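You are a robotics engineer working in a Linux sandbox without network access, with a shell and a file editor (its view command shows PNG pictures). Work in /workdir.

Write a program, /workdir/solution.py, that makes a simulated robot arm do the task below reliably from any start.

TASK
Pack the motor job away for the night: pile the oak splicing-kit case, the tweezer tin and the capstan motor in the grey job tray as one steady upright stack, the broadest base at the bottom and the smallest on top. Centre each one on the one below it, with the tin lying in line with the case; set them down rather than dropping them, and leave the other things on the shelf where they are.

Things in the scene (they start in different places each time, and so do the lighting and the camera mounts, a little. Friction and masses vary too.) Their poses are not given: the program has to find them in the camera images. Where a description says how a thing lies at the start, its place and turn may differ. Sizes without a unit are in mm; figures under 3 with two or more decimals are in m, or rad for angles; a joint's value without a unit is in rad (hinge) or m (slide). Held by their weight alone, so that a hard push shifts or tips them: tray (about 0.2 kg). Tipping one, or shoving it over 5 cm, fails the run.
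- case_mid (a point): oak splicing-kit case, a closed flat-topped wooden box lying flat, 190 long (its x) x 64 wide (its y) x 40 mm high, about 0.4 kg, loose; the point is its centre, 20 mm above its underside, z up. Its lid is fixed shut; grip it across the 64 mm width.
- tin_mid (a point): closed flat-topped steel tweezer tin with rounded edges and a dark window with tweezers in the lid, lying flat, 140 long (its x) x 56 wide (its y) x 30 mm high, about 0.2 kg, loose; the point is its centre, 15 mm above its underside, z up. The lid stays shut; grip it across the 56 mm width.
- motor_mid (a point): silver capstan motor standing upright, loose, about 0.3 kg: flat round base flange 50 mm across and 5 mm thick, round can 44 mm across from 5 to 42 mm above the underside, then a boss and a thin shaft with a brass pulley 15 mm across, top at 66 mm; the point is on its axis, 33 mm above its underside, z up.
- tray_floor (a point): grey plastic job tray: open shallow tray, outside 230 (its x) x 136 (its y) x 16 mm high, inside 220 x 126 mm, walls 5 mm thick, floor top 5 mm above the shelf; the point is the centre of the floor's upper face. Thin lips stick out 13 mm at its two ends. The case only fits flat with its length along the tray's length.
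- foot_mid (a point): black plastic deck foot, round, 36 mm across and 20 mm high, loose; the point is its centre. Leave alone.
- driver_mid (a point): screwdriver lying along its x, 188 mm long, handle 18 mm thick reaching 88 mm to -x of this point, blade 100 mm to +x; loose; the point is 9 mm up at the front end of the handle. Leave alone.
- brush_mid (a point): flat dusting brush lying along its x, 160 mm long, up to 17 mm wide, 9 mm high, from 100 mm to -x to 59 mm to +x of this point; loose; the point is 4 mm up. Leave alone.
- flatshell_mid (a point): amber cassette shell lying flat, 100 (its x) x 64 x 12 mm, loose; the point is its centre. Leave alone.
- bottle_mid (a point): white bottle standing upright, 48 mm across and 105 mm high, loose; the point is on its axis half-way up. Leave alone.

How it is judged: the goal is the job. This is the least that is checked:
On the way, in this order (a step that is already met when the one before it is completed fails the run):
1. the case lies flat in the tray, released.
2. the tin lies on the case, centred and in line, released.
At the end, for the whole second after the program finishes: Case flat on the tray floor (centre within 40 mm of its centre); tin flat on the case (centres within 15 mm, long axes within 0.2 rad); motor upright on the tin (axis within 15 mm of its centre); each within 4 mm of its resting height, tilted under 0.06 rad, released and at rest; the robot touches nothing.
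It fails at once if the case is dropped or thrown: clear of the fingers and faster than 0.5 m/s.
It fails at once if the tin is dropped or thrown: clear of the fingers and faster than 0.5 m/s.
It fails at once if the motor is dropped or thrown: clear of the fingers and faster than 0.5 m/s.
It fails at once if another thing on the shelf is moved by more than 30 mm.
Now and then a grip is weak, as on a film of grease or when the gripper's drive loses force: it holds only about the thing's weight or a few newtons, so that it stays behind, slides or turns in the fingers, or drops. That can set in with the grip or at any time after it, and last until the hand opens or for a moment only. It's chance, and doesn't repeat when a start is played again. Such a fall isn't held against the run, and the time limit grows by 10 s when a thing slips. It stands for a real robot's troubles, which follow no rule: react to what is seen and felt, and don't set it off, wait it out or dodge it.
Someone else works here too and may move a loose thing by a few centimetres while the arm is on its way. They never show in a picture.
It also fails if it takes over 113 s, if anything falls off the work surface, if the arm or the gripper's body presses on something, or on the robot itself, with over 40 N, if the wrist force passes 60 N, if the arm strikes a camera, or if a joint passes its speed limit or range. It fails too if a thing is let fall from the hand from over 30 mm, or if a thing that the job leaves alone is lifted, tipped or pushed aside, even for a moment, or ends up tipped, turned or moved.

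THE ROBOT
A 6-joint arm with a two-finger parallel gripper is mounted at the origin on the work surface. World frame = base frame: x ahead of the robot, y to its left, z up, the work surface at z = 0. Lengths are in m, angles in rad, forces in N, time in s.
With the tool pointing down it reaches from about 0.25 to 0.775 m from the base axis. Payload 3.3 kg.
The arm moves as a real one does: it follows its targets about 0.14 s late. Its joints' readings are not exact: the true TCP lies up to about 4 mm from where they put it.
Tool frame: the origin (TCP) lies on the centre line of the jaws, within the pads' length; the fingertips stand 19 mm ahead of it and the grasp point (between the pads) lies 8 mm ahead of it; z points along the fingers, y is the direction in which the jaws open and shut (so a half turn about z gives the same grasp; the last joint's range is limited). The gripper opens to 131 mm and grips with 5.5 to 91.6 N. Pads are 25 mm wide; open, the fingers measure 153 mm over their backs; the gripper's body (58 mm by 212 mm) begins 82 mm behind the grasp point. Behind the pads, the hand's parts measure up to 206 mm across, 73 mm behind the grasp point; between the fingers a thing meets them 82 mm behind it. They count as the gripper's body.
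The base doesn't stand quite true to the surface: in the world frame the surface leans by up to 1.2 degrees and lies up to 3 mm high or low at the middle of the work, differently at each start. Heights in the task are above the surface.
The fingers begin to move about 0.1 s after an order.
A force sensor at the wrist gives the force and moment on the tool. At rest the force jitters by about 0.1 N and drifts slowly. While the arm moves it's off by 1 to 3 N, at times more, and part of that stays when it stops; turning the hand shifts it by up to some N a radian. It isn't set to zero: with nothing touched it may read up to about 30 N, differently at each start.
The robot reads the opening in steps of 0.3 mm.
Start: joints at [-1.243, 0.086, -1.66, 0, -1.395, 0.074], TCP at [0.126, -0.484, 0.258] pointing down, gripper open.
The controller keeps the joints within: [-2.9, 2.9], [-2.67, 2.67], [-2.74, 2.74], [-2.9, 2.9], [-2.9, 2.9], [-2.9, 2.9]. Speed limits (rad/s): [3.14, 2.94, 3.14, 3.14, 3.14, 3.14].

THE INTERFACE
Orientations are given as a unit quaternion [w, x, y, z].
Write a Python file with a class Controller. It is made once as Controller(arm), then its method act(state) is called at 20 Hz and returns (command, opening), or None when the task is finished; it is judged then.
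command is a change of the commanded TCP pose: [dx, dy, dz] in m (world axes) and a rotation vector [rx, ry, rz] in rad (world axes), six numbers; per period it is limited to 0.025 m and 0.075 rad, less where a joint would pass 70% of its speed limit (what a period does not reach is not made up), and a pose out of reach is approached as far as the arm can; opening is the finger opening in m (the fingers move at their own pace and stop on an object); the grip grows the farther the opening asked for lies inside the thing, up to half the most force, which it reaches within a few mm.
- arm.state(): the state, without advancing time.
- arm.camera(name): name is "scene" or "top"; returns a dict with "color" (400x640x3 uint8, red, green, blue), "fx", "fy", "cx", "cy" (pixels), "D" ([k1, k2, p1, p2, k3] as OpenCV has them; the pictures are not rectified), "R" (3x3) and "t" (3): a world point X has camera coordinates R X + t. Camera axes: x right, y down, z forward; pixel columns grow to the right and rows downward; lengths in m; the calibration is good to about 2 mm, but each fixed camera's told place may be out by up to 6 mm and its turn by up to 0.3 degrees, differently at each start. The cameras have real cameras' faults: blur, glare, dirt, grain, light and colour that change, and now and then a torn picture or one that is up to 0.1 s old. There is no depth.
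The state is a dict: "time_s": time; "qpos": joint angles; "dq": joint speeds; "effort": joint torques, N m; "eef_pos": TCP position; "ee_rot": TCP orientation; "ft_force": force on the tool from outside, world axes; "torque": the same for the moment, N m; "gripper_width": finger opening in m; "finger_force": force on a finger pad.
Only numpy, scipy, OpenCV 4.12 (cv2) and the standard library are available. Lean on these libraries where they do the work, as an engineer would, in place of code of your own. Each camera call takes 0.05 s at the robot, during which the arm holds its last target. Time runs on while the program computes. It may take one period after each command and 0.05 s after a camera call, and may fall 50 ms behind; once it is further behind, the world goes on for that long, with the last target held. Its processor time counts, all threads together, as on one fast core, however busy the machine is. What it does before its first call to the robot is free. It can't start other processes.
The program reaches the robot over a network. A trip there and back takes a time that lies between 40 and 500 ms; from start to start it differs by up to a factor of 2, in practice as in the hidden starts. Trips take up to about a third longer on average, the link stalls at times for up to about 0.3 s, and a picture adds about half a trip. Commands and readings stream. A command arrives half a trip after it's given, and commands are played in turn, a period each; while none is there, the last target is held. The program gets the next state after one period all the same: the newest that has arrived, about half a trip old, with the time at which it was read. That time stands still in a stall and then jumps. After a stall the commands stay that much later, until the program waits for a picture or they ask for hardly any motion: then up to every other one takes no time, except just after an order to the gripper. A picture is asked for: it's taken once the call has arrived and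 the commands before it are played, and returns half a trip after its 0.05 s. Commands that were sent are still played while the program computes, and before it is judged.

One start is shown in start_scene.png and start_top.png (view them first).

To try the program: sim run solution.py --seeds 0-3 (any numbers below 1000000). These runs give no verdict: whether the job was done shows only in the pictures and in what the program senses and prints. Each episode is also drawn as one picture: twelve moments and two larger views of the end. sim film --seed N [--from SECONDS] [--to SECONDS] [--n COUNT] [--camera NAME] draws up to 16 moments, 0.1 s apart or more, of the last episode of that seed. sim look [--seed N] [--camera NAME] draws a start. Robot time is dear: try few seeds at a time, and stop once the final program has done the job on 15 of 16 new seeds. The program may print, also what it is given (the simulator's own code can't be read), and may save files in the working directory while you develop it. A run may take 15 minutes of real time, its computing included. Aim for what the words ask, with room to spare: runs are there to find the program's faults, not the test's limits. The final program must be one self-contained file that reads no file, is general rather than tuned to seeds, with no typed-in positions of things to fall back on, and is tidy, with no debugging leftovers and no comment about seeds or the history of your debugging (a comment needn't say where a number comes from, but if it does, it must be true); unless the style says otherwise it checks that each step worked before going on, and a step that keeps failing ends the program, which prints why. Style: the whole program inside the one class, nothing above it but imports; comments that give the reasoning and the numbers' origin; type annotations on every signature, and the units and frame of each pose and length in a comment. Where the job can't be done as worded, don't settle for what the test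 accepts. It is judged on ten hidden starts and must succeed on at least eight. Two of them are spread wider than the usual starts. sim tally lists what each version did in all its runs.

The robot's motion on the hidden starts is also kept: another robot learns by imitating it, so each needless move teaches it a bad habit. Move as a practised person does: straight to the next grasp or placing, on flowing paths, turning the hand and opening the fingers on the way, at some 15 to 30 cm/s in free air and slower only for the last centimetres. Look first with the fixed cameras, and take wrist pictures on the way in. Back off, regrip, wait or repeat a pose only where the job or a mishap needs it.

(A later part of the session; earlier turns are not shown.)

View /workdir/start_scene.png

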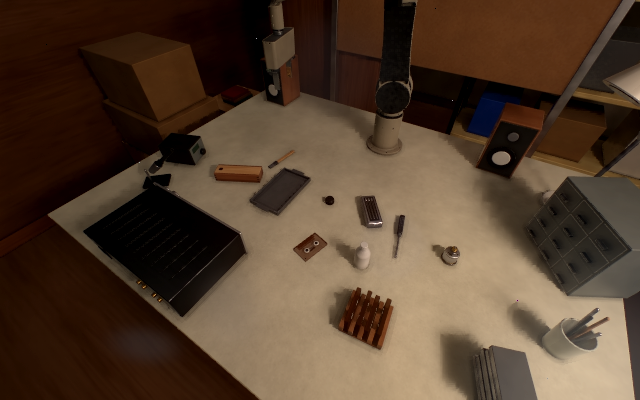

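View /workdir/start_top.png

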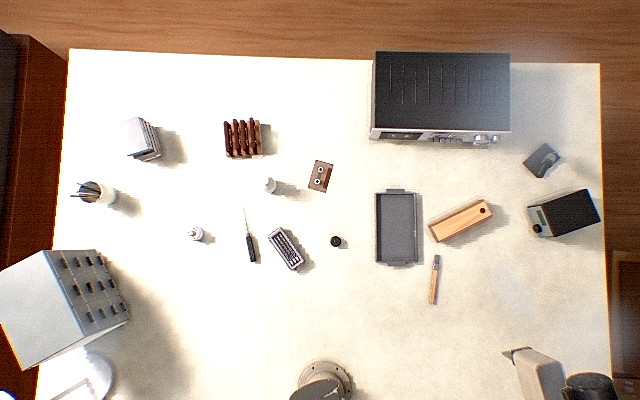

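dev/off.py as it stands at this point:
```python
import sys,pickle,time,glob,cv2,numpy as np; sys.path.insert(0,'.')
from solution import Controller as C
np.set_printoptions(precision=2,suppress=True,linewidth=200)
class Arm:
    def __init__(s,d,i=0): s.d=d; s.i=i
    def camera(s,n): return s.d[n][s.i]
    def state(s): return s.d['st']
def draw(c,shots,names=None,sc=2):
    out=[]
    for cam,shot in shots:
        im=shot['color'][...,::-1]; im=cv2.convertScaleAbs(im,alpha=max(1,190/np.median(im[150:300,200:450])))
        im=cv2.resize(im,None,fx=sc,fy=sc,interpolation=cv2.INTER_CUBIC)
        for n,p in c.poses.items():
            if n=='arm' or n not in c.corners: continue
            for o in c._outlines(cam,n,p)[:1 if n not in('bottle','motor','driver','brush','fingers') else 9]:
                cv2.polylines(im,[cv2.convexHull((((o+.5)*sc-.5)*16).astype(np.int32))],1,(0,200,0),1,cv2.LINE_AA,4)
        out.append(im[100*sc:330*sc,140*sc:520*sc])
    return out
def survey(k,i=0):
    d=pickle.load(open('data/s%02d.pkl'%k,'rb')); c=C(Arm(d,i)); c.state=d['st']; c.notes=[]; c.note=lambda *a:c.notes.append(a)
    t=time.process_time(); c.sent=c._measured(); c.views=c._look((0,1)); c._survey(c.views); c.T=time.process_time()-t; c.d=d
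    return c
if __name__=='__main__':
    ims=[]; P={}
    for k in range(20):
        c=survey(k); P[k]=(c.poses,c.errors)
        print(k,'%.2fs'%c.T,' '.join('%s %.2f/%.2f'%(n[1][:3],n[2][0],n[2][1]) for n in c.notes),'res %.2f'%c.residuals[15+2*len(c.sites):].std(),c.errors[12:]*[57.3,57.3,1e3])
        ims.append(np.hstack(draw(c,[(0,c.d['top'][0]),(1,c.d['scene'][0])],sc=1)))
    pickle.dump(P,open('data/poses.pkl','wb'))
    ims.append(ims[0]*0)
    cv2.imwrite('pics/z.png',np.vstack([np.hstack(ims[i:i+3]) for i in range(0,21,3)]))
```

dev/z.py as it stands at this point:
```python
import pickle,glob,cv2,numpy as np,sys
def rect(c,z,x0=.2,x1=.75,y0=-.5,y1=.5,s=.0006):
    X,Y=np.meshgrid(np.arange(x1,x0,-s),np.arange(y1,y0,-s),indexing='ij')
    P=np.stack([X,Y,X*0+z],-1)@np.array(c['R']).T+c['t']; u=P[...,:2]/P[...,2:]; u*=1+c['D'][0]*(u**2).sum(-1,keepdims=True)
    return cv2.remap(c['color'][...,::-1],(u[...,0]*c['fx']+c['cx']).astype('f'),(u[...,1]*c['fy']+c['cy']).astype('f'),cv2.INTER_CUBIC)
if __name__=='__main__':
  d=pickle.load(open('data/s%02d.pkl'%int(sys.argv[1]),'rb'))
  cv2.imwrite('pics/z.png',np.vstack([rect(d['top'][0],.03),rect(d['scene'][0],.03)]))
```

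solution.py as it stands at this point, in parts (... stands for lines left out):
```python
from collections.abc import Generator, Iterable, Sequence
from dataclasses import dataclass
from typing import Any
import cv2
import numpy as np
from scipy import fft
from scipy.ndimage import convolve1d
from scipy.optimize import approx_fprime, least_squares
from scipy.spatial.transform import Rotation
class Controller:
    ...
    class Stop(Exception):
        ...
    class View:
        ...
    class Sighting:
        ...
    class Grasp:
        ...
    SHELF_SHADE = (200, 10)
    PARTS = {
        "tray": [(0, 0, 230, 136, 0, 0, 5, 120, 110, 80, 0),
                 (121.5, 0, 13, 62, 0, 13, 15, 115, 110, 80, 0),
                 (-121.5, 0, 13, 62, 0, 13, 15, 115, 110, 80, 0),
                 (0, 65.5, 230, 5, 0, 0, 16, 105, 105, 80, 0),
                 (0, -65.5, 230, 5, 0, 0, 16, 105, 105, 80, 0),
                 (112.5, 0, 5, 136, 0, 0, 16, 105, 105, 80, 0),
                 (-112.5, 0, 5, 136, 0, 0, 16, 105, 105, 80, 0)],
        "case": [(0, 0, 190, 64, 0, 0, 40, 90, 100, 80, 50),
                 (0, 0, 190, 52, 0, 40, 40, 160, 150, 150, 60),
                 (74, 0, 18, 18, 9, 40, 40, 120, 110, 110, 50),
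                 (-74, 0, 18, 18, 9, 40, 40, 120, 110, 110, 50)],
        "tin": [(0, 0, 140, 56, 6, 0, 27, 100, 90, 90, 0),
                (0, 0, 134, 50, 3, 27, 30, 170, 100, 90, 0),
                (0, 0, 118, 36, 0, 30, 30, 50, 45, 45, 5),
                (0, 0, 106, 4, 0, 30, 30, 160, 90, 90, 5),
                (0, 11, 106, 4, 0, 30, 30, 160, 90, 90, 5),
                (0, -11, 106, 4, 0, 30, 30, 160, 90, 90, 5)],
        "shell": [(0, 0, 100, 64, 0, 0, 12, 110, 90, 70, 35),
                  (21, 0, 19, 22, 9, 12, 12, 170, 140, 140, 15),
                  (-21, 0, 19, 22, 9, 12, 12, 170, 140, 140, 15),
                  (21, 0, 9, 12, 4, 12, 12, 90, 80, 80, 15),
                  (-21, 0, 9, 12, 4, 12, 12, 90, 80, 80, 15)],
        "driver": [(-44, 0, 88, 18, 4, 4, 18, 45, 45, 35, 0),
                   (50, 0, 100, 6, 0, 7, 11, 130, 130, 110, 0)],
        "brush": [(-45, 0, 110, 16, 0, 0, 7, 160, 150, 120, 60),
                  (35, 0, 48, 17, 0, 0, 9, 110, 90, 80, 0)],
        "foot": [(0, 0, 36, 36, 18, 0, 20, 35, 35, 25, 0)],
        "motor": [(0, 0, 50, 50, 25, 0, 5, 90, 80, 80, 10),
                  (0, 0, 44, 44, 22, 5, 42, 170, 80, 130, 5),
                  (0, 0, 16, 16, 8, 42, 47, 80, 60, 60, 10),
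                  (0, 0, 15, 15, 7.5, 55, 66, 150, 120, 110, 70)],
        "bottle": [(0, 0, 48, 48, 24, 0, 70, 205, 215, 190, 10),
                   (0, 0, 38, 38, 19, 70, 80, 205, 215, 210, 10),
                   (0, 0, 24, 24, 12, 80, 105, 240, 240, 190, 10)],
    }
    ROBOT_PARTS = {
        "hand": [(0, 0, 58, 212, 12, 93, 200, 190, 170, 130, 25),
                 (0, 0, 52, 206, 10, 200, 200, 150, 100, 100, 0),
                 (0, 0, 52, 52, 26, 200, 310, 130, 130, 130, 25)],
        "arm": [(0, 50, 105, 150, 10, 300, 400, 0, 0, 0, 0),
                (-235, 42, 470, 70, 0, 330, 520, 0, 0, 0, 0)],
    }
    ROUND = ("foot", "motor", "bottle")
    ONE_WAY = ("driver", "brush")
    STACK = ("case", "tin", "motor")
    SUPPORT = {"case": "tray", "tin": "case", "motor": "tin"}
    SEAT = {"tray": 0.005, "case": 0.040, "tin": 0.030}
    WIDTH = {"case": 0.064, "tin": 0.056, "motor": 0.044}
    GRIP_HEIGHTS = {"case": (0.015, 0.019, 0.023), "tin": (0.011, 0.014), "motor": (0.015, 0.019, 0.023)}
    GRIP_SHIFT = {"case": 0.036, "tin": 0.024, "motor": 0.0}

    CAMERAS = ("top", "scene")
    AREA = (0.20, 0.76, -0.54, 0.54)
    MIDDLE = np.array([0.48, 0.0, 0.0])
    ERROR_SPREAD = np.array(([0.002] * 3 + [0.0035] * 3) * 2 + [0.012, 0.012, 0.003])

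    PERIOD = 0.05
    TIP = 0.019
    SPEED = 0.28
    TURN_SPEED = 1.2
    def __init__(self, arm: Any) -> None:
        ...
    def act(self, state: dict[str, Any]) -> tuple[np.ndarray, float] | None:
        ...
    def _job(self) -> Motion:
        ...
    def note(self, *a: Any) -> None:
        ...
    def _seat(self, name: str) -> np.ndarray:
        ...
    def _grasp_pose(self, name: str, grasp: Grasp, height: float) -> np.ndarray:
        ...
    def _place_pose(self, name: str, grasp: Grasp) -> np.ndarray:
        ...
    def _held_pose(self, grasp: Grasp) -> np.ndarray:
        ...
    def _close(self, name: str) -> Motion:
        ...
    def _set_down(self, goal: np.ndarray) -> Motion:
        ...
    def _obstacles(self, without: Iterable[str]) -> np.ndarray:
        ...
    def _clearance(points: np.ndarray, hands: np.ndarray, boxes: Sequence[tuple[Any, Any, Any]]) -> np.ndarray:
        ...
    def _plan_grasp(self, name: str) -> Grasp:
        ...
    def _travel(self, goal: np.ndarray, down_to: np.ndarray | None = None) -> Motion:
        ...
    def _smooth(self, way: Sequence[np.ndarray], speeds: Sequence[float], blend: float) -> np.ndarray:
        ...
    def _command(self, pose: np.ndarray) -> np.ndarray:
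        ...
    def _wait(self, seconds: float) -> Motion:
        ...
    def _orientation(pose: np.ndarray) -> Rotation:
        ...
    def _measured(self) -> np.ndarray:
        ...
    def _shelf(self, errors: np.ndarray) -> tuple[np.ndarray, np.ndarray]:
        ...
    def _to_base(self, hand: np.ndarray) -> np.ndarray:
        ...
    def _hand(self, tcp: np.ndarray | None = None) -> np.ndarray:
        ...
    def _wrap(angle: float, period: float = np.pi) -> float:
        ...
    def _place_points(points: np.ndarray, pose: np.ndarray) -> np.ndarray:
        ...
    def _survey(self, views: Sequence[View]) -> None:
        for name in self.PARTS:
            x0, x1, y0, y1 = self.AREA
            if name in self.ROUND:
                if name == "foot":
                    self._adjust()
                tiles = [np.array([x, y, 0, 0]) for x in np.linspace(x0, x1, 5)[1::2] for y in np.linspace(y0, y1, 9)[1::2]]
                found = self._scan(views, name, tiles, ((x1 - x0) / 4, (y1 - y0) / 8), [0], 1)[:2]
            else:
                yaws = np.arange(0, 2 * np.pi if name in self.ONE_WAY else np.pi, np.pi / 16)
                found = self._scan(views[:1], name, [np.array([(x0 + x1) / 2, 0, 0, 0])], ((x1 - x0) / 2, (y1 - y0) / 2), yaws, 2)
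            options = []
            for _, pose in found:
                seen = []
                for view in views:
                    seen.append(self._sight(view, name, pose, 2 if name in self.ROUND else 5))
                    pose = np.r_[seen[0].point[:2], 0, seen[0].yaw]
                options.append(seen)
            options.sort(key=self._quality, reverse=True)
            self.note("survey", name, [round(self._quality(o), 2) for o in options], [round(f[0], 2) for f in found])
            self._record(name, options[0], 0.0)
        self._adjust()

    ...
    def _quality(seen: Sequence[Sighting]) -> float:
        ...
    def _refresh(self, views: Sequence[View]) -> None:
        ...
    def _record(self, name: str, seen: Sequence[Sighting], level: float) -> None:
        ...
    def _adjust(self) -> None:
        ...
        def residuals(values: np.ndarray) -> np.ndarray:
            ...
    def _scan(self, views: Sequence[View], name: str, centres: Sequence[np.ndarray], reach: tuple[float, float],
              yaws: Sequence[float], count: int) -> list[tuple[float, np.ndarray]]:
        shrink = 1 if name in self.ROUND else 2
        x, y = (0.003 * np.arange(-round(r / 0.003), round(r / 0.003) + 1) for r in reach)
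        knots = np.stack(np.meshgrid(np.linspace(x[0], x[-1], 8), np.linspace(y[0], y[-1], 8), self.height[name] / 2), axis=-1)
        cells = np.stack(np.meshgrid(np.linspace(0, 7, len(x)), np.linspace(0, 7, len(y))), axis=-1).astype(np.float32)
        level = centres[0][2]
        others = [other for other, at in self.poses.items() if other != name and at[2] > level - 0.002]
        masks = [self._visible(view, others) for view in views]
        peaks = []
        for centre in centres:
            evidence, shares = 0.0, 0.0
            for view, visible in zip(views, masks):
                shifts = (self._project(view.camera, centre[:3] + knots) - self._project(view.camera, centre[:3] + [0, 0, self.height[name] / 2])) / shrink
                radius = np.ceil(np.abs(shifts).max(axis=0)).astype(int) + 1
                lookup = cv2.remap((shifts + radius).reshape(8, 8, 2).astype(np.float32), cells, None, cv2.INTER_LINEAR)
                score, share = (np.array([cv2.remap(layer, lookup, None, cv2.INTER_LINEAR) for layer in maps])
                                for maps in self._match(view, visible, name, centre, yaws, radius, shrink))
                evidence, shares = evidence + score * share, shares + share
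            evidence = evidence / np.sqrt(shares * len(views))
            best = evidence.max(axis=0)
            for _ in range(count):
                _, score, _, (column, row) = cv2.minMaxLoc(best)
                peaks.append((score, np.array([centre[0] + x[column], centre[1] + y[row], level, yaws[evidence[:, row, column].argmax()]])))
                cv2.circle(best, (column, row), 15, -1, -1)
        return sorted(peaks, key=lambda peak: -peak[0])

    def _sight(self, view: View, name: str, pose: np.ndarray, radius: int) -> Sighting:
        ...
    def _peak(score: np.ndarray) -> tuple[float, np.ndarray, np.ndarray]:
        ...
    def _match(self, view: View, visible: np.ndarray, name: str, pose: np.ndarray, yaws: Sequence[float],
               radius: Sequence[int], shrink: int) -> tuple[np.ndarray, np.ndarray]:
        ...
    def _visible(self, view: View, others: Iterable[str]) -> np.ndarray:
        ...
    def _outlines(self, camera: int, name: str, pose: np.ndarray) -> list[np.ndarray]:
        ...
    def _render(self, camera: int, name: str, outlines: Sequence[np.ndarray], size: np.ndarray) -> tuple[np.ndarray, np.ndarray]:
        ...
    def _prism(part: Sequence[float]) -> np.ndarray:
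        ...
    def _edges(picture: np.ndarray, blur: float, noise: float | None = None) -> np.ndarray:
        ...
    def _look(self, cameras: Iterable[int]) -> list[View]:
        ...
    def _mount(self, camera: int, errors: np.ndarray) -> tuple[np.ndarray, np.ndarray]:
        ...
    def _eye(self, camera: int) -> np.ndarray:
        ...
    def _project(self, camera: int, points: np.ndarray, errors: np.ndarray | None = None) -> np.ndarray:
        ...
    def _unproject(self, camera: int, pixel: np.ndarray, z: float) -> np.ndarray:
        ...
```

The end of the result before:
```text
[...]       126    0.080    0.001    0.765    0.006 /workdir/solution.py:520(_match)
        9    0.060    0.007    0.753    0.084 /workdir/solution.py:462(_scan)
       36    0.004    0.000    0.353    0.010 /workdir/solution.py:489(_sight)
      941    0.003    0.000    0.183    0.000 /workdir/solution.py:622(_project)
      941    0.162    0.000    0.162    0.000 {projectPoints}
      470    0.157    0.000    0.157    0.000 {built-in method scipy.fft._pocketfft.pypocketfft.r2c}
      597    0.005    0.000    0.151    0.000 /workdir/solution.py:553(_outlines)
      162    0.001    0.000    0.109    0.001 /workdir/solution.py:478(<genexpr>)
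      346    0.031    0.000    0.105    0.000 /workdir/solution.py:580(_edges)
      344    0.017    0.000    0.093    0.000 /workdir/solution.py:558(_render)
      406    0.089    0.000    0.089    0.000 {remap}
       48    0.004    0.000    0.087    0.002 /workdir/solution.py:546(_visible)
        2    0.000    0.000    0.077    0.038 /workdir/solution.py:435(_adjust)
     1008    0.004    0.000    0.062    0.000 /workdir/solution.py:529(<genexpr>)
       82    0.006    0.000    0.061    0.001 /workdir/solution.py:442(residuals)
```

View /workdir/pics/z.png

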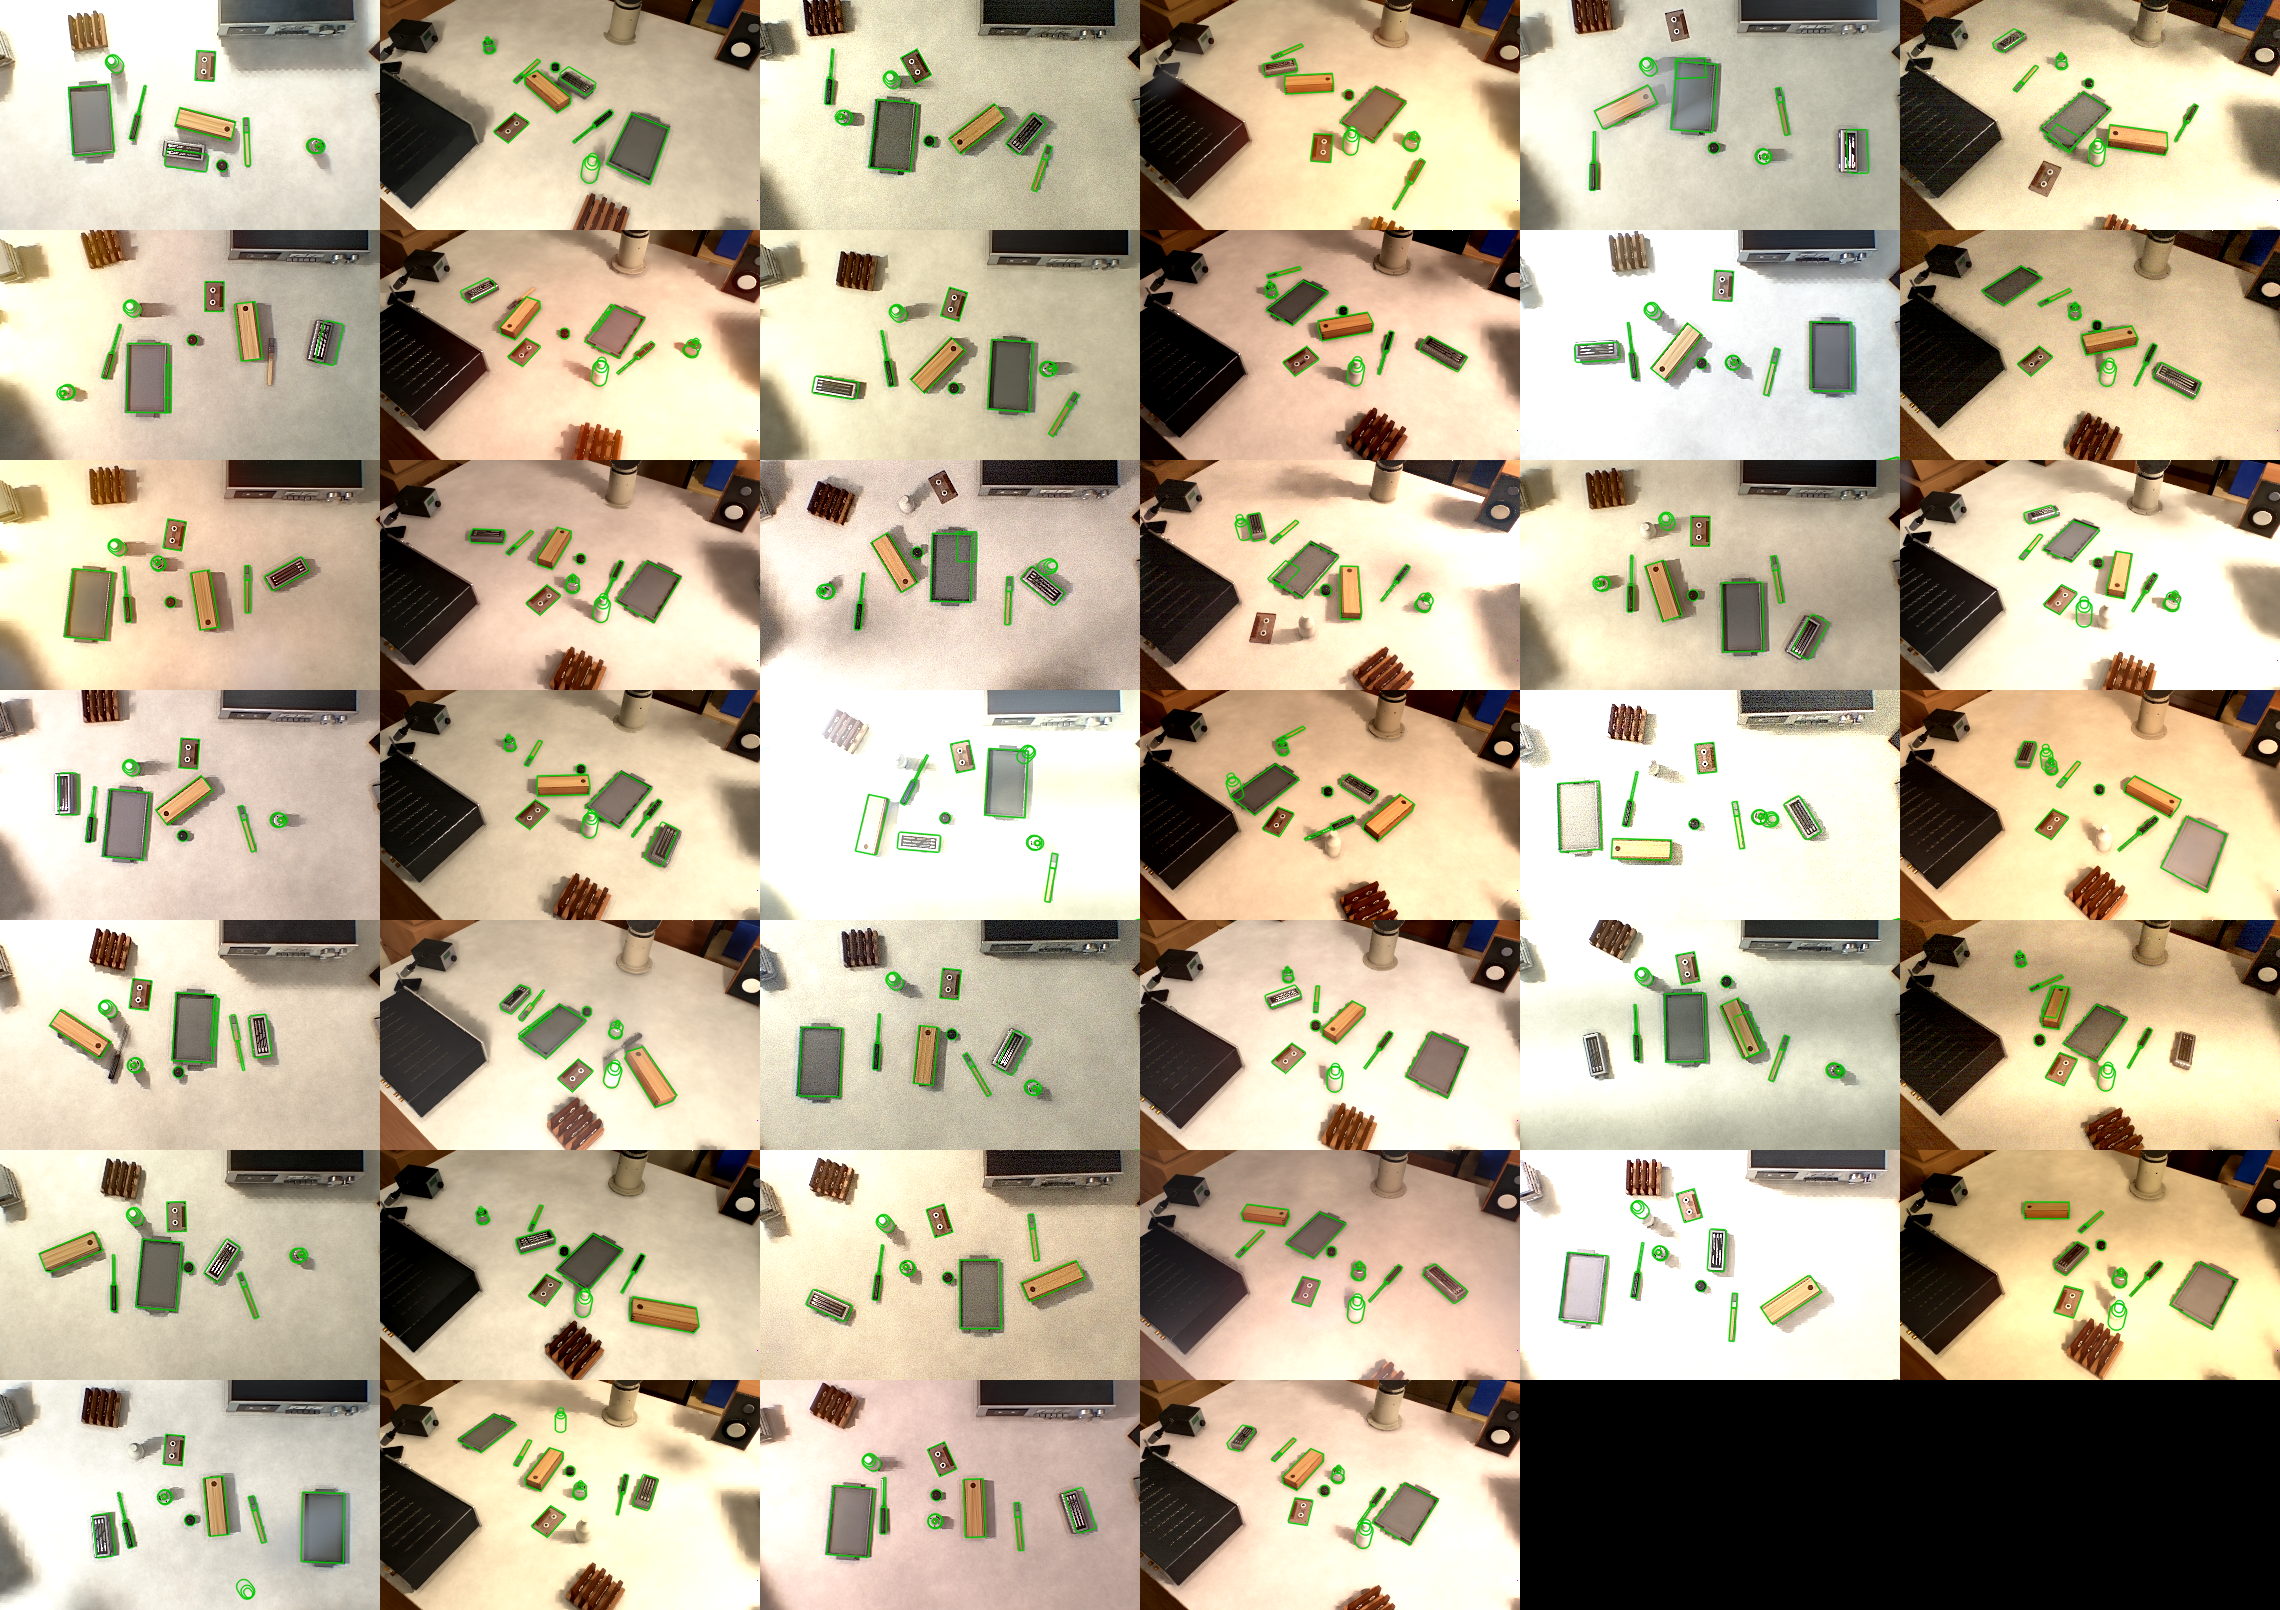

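```bash
cd /workdir; export OPENBLAS_NUM_THREADS=1; python3 - <<'E'
s=open('solution.py').read()
s=s.replace("shrink = 1 if name in self.ROUND else 2","shrink = 2 if name in (\"tray\", \"case\", \"shell\") else 1")
s=s.replace("AREA = (0.20, 0.76, -0.54, 0.54)","AREA = (0.20, 0.82, -0.54, 0.54)")
s=s.replace('''            for _, pose in found:''','''            for evidence, pose in found:''').replace('''options.append(seen)
            options.sort(key=self._quality, reverse=True)''','''options.append((evidence + self._quality(seen), seen))
            options.sort(key=lambda option: -option[0])''').replace("[round(self._quality(o), 2) for o in options]","[round(o[0] / 2, 2) for o in options]").replace("options[0], 0.0","options[0][1], 0.0")
open('solution.py','w').write(s)
E
cat > dev/label.py <<'E'
import sys; sys.path.insert(0,'dev')
from off import *
from multiprocessing import Pool
def f(k):
    c=survey(k)
    uv={0:(183,92),1:(820,110),2:(1424,90),3:(213,462),4:(830,467),5:(1435,467),6:(188,828),7:(842,758),8:(1421,798),9:(209,1164),10:(230,100),11:(825,108),12:(1390,128),13:(218,434),14:(812,428),15:(1435,445),16:(202,807),17:(812,800),18:(1434,801),19:(179,1171)}[k]
    px=np.array([uv[0]%608/1.6+140,uv[1]%352/1.6+110]); p=np.r_[c._unproject(0,px,.07)[:2],0,0]
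    old=c.poses.pop('bottle'); c.sightings=[s for s in c.sightings if s.site!=c.site_of['bottle']]; c.site_of.pop('bottle'); c._adjust()
    sc,p=c._scan(c.views,'bottle',[p],(.009,.009),[0],1)[0]; c.poses['bottle']=p
    print(k,'%.2fs'%c.T,' '.join('%s %.2f/%.2f'%(n[1][:3],n[2][0],n[2][1]) for n in c.notes),'res %.2f'%c.residuals[15+2*len(c.sites):].std(),c.errors[12:]*[57.3,57.3,1e3],'bot %.2f d%.0f'%(sc,1e3*np.linalg.norm(p-old)))
    return (c.poses,c.errors),np.hstack(draw(c,[(0,c.d['top'][0]),(1,c.d['scene'][0])],sc=1))
R=Pool(4).map(f,range(20)); pickle.dump([r[0] for r in R],open('data/poses.pkl','wb'))
ims=[r[1] for r in R]; ims.append(ims[0]*0)
cv2.imwrite('pics/z.png',np.vstack([np.hstack(ims[i:i+3]) for i in range(0,21,3)]))
E
python3 dev/label.py | sort -n
```

View /workdir/pics/z.png

```text
0 2.85s tra 0.61/0.29 cas 0.59/0.36 tin 0.51/0.32 she 0.65/0.42 dri 0.72/0.57 bru 0.71/0.59 foo 0.80/0.48 mot 0.67/0.34 bot 0.28/0.26 res 0.84 [-0.4  -0.11 -1.3 ] bot 0.02 d11
1 2.63s tra 0.51/0.21 cas 0.58/0.45 tin 0.54/0.30 she 0.60/0.35 dri 0.63/0.48 bru 0.61/0.51 foo 0.75/0.53 mot 0.51/0.28 bot 0.26/0.21 res 0.40 [ 1.07 -0.62 -0.33] bot 0.22 d2
2 2.94s tra 0.47/0.22 cas 0.62/0.47 tin 0.54/0.30 she 0.51/0.50 dri 0.65/0.52 bru 0.67/0.59 foo 0.75/0.47 mot 0.48/0.30 bot 0.31/0.19 res 1.43 [ 1.1  -0.31  2.1 ] bot 0.28 d1
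3 2.54s tra 0.54/0.27 cas 0.55/0.44 tin 0.57/0.30 she 0.61/0.40 dri 0.62/0.55 bru 0.53/0.52 foo 0.76/0.45 mot 0.57/0.31 bot 0.28/0.24 res 0.46 [ 0.12 -0.6  -1.06] bot 0.27 d1
4 2.61s tra 0.65/0.40 cas 0.59/0.46 tin 0.48/0.39 she 0.59/0.47 dri 0.71/0.53 bru 0.65/0.51 foo 0.73/0.48 mot 0.56/0.37 bot 0.28/0.21 res 0.91 [ 0.4  -1.07  0.28] bot 0.27 d2
5 2.58s tra 0.60/0.42 cas 0.51/0.31 tin 0.52/0.36 she 0.59/0.53 dri 0.67/0.57 bru 0.65/0.54 foo 0.72/0.70 mot 0.63/0.33 bot 0.25/0.20 res 0.58 [ 1.35 -0.15  0.19] bot 0.11 d11
6 2.84s tra 0.51/0.31 cas 0.62/0.49 tin 0.60/0.43 she 0.62/0.48 dri 0.62/0.54 bru 0.73/0.63 foo 0.78/0.51 mot 0.54/0.36 bot 0.23/0.21 res 0.36 [0.24 0.22 0.97] bot 0.19 d364
7 2.57s tra 0.53/0.24 cas 0.67/0.40 tin 0.55/0.37 she 0.48/0.37 dri 0.65/0.53 bru 0.64/0.52 foo 0.70/0.43 mot 0.54/0.27 bot 0.21/0.19 res 0.53 [ 0.2   0.76 -0.58] bot 0.20 d510
8 2.62s tra 0.55/0.31 cas 0.60/0.37 tin 0.32/0.31 she 0.61/0.39 dri 0.67/0.54 bru 0.63/0.52 foo 0.72/0.45 mot 0.52/0.35 bot 0.25/0.23 res 0.59 [-0.12 -0.54 -1.  ] bot 0.20 d73
9 2.38s tra 0.52/0.26 cas 0.54/0.40 tin 0.52/0.36 she 0.63/0.41 dri 0.65/0.55 bru 0.61/0.46 foo 0.75/0.48 mot 0.59/0.33 bot 0.29/0.23 res 0.33 [ 0.46  0.02 -0.3 ] bot 0.26 d2
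10 2.90s tra 0.56/0.36 cas 0.54/0.46 tin 0.51/0.34 she 0.56/0.45 dri 0.52/0.49 bru 0.51/0.49 foo 0.77/0.71 mot 0.52/0.31 bot 0.22/0.19 res 0.49 [-0.24 -0.3  -0.94] bot 0.00 d34
11 2.62s tra 0.44/0.26 cas 0.55/0.44 tin 0.58/0.31 she 0.59/0.50 dri 0.63/0.54 bru 0.67/0.57 foo 0.76/0.45 mot 0.54/0.47 bot 0.18/0.17 res 0.33 [-0.14  0.01  0.54] bot 0.05 d34
12 2.65s tra 0.55/0.35 cas 0.62/0.49 tin 0.59/0.32 she 0.60/0.46 dri 0.58/0.55 bru 0.48/0.44 foo 0.72/0.45 mot 0.49/0.30 bot 0.25/0.22 res 0.77 [-0.32 -0.46 -0.65] bot 0.24 d1
13 2.05s tra 0.56/0.27 cas 0.54/0.38 tin 0.48/0.45 she 0.58/0.41 dri 0.70/0.57 bru 0.65/0.56 foo 0.70/0.47 mot 0.61/0.33 bot 0.30/0.20 res 0.89 [0.26 0.02 0.61] bot 0.27 d2
14 2.33s tra 0.59/0.36 cas 0.60/0.48 tin 0.54/0.33 she 0.63/0.56 dri 0.73/0.55 bru 0.69/0.56 foo 0.79/0.45 mot 0.66/0.32 bot 0.23/0.16 res 0.49 [-0.26 -0.6  -0.92] bot 0.11 d9
15 1.69s tra 0.58/0.39 cas 0.58/0.36 tin 0.56/0.36 she 0.64/0.42 dri 0.79/0.57 bru 0.72/0.65 foo 0.69/0.66 mot 0.63/0.32 bot 0.36/0.24 res 0.35 [ 0.66 -0.82 -1.23] bot 0.23 d4
16 2.53s tra 0.56/0.33 cas 0.64/0.44 tin 0.52/0.36 she 0.59/0.50 dri 0.75/0.55 bru 0.65/0.57 foo 0.78/0.77 mot 0.61/0.29 bot 0.34/0.23 res 0.71 [-0.21 -0.54 -1.87] bot 0.30 d2
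17 2.45s tra 0.49/0.24 cas 0.66/0.51 tin 0.60/0.36 she 0.56/0.49 dri 0.64/0.56 bru 0.69/0.62 foo 0.78/0.45 mot 0.54/0.29 bot 0.20/0.17 res 0.35 [-0.16 -1.55 -0.85] bot 0.07 d237
18 1.67s tra 0.66/0.40 cas 0.59/0.30 tin 0.48/0.37 she 0.60/0.55 dri 0.73/0.56 bru 0.66/0.47 foo 0.78/0.71 mot 0.56/0.31 bot 0.20/0.17 res 0.94 [ 0.78 -1.02 -0.47] bot 0.19 d572
19 2.07s tra 0.56/0.25 cas 0.60/0.44 tin 0.54/0.46 she 0.62/0.44 dri 0.69/0.56 bru 0.70/0.58 foo 0.71/0.40 mot 0.54/0.30 bot 0.32/0.23 res 0.91 [ 0.74 -0.91  1.21] bot 0.28 d1
```

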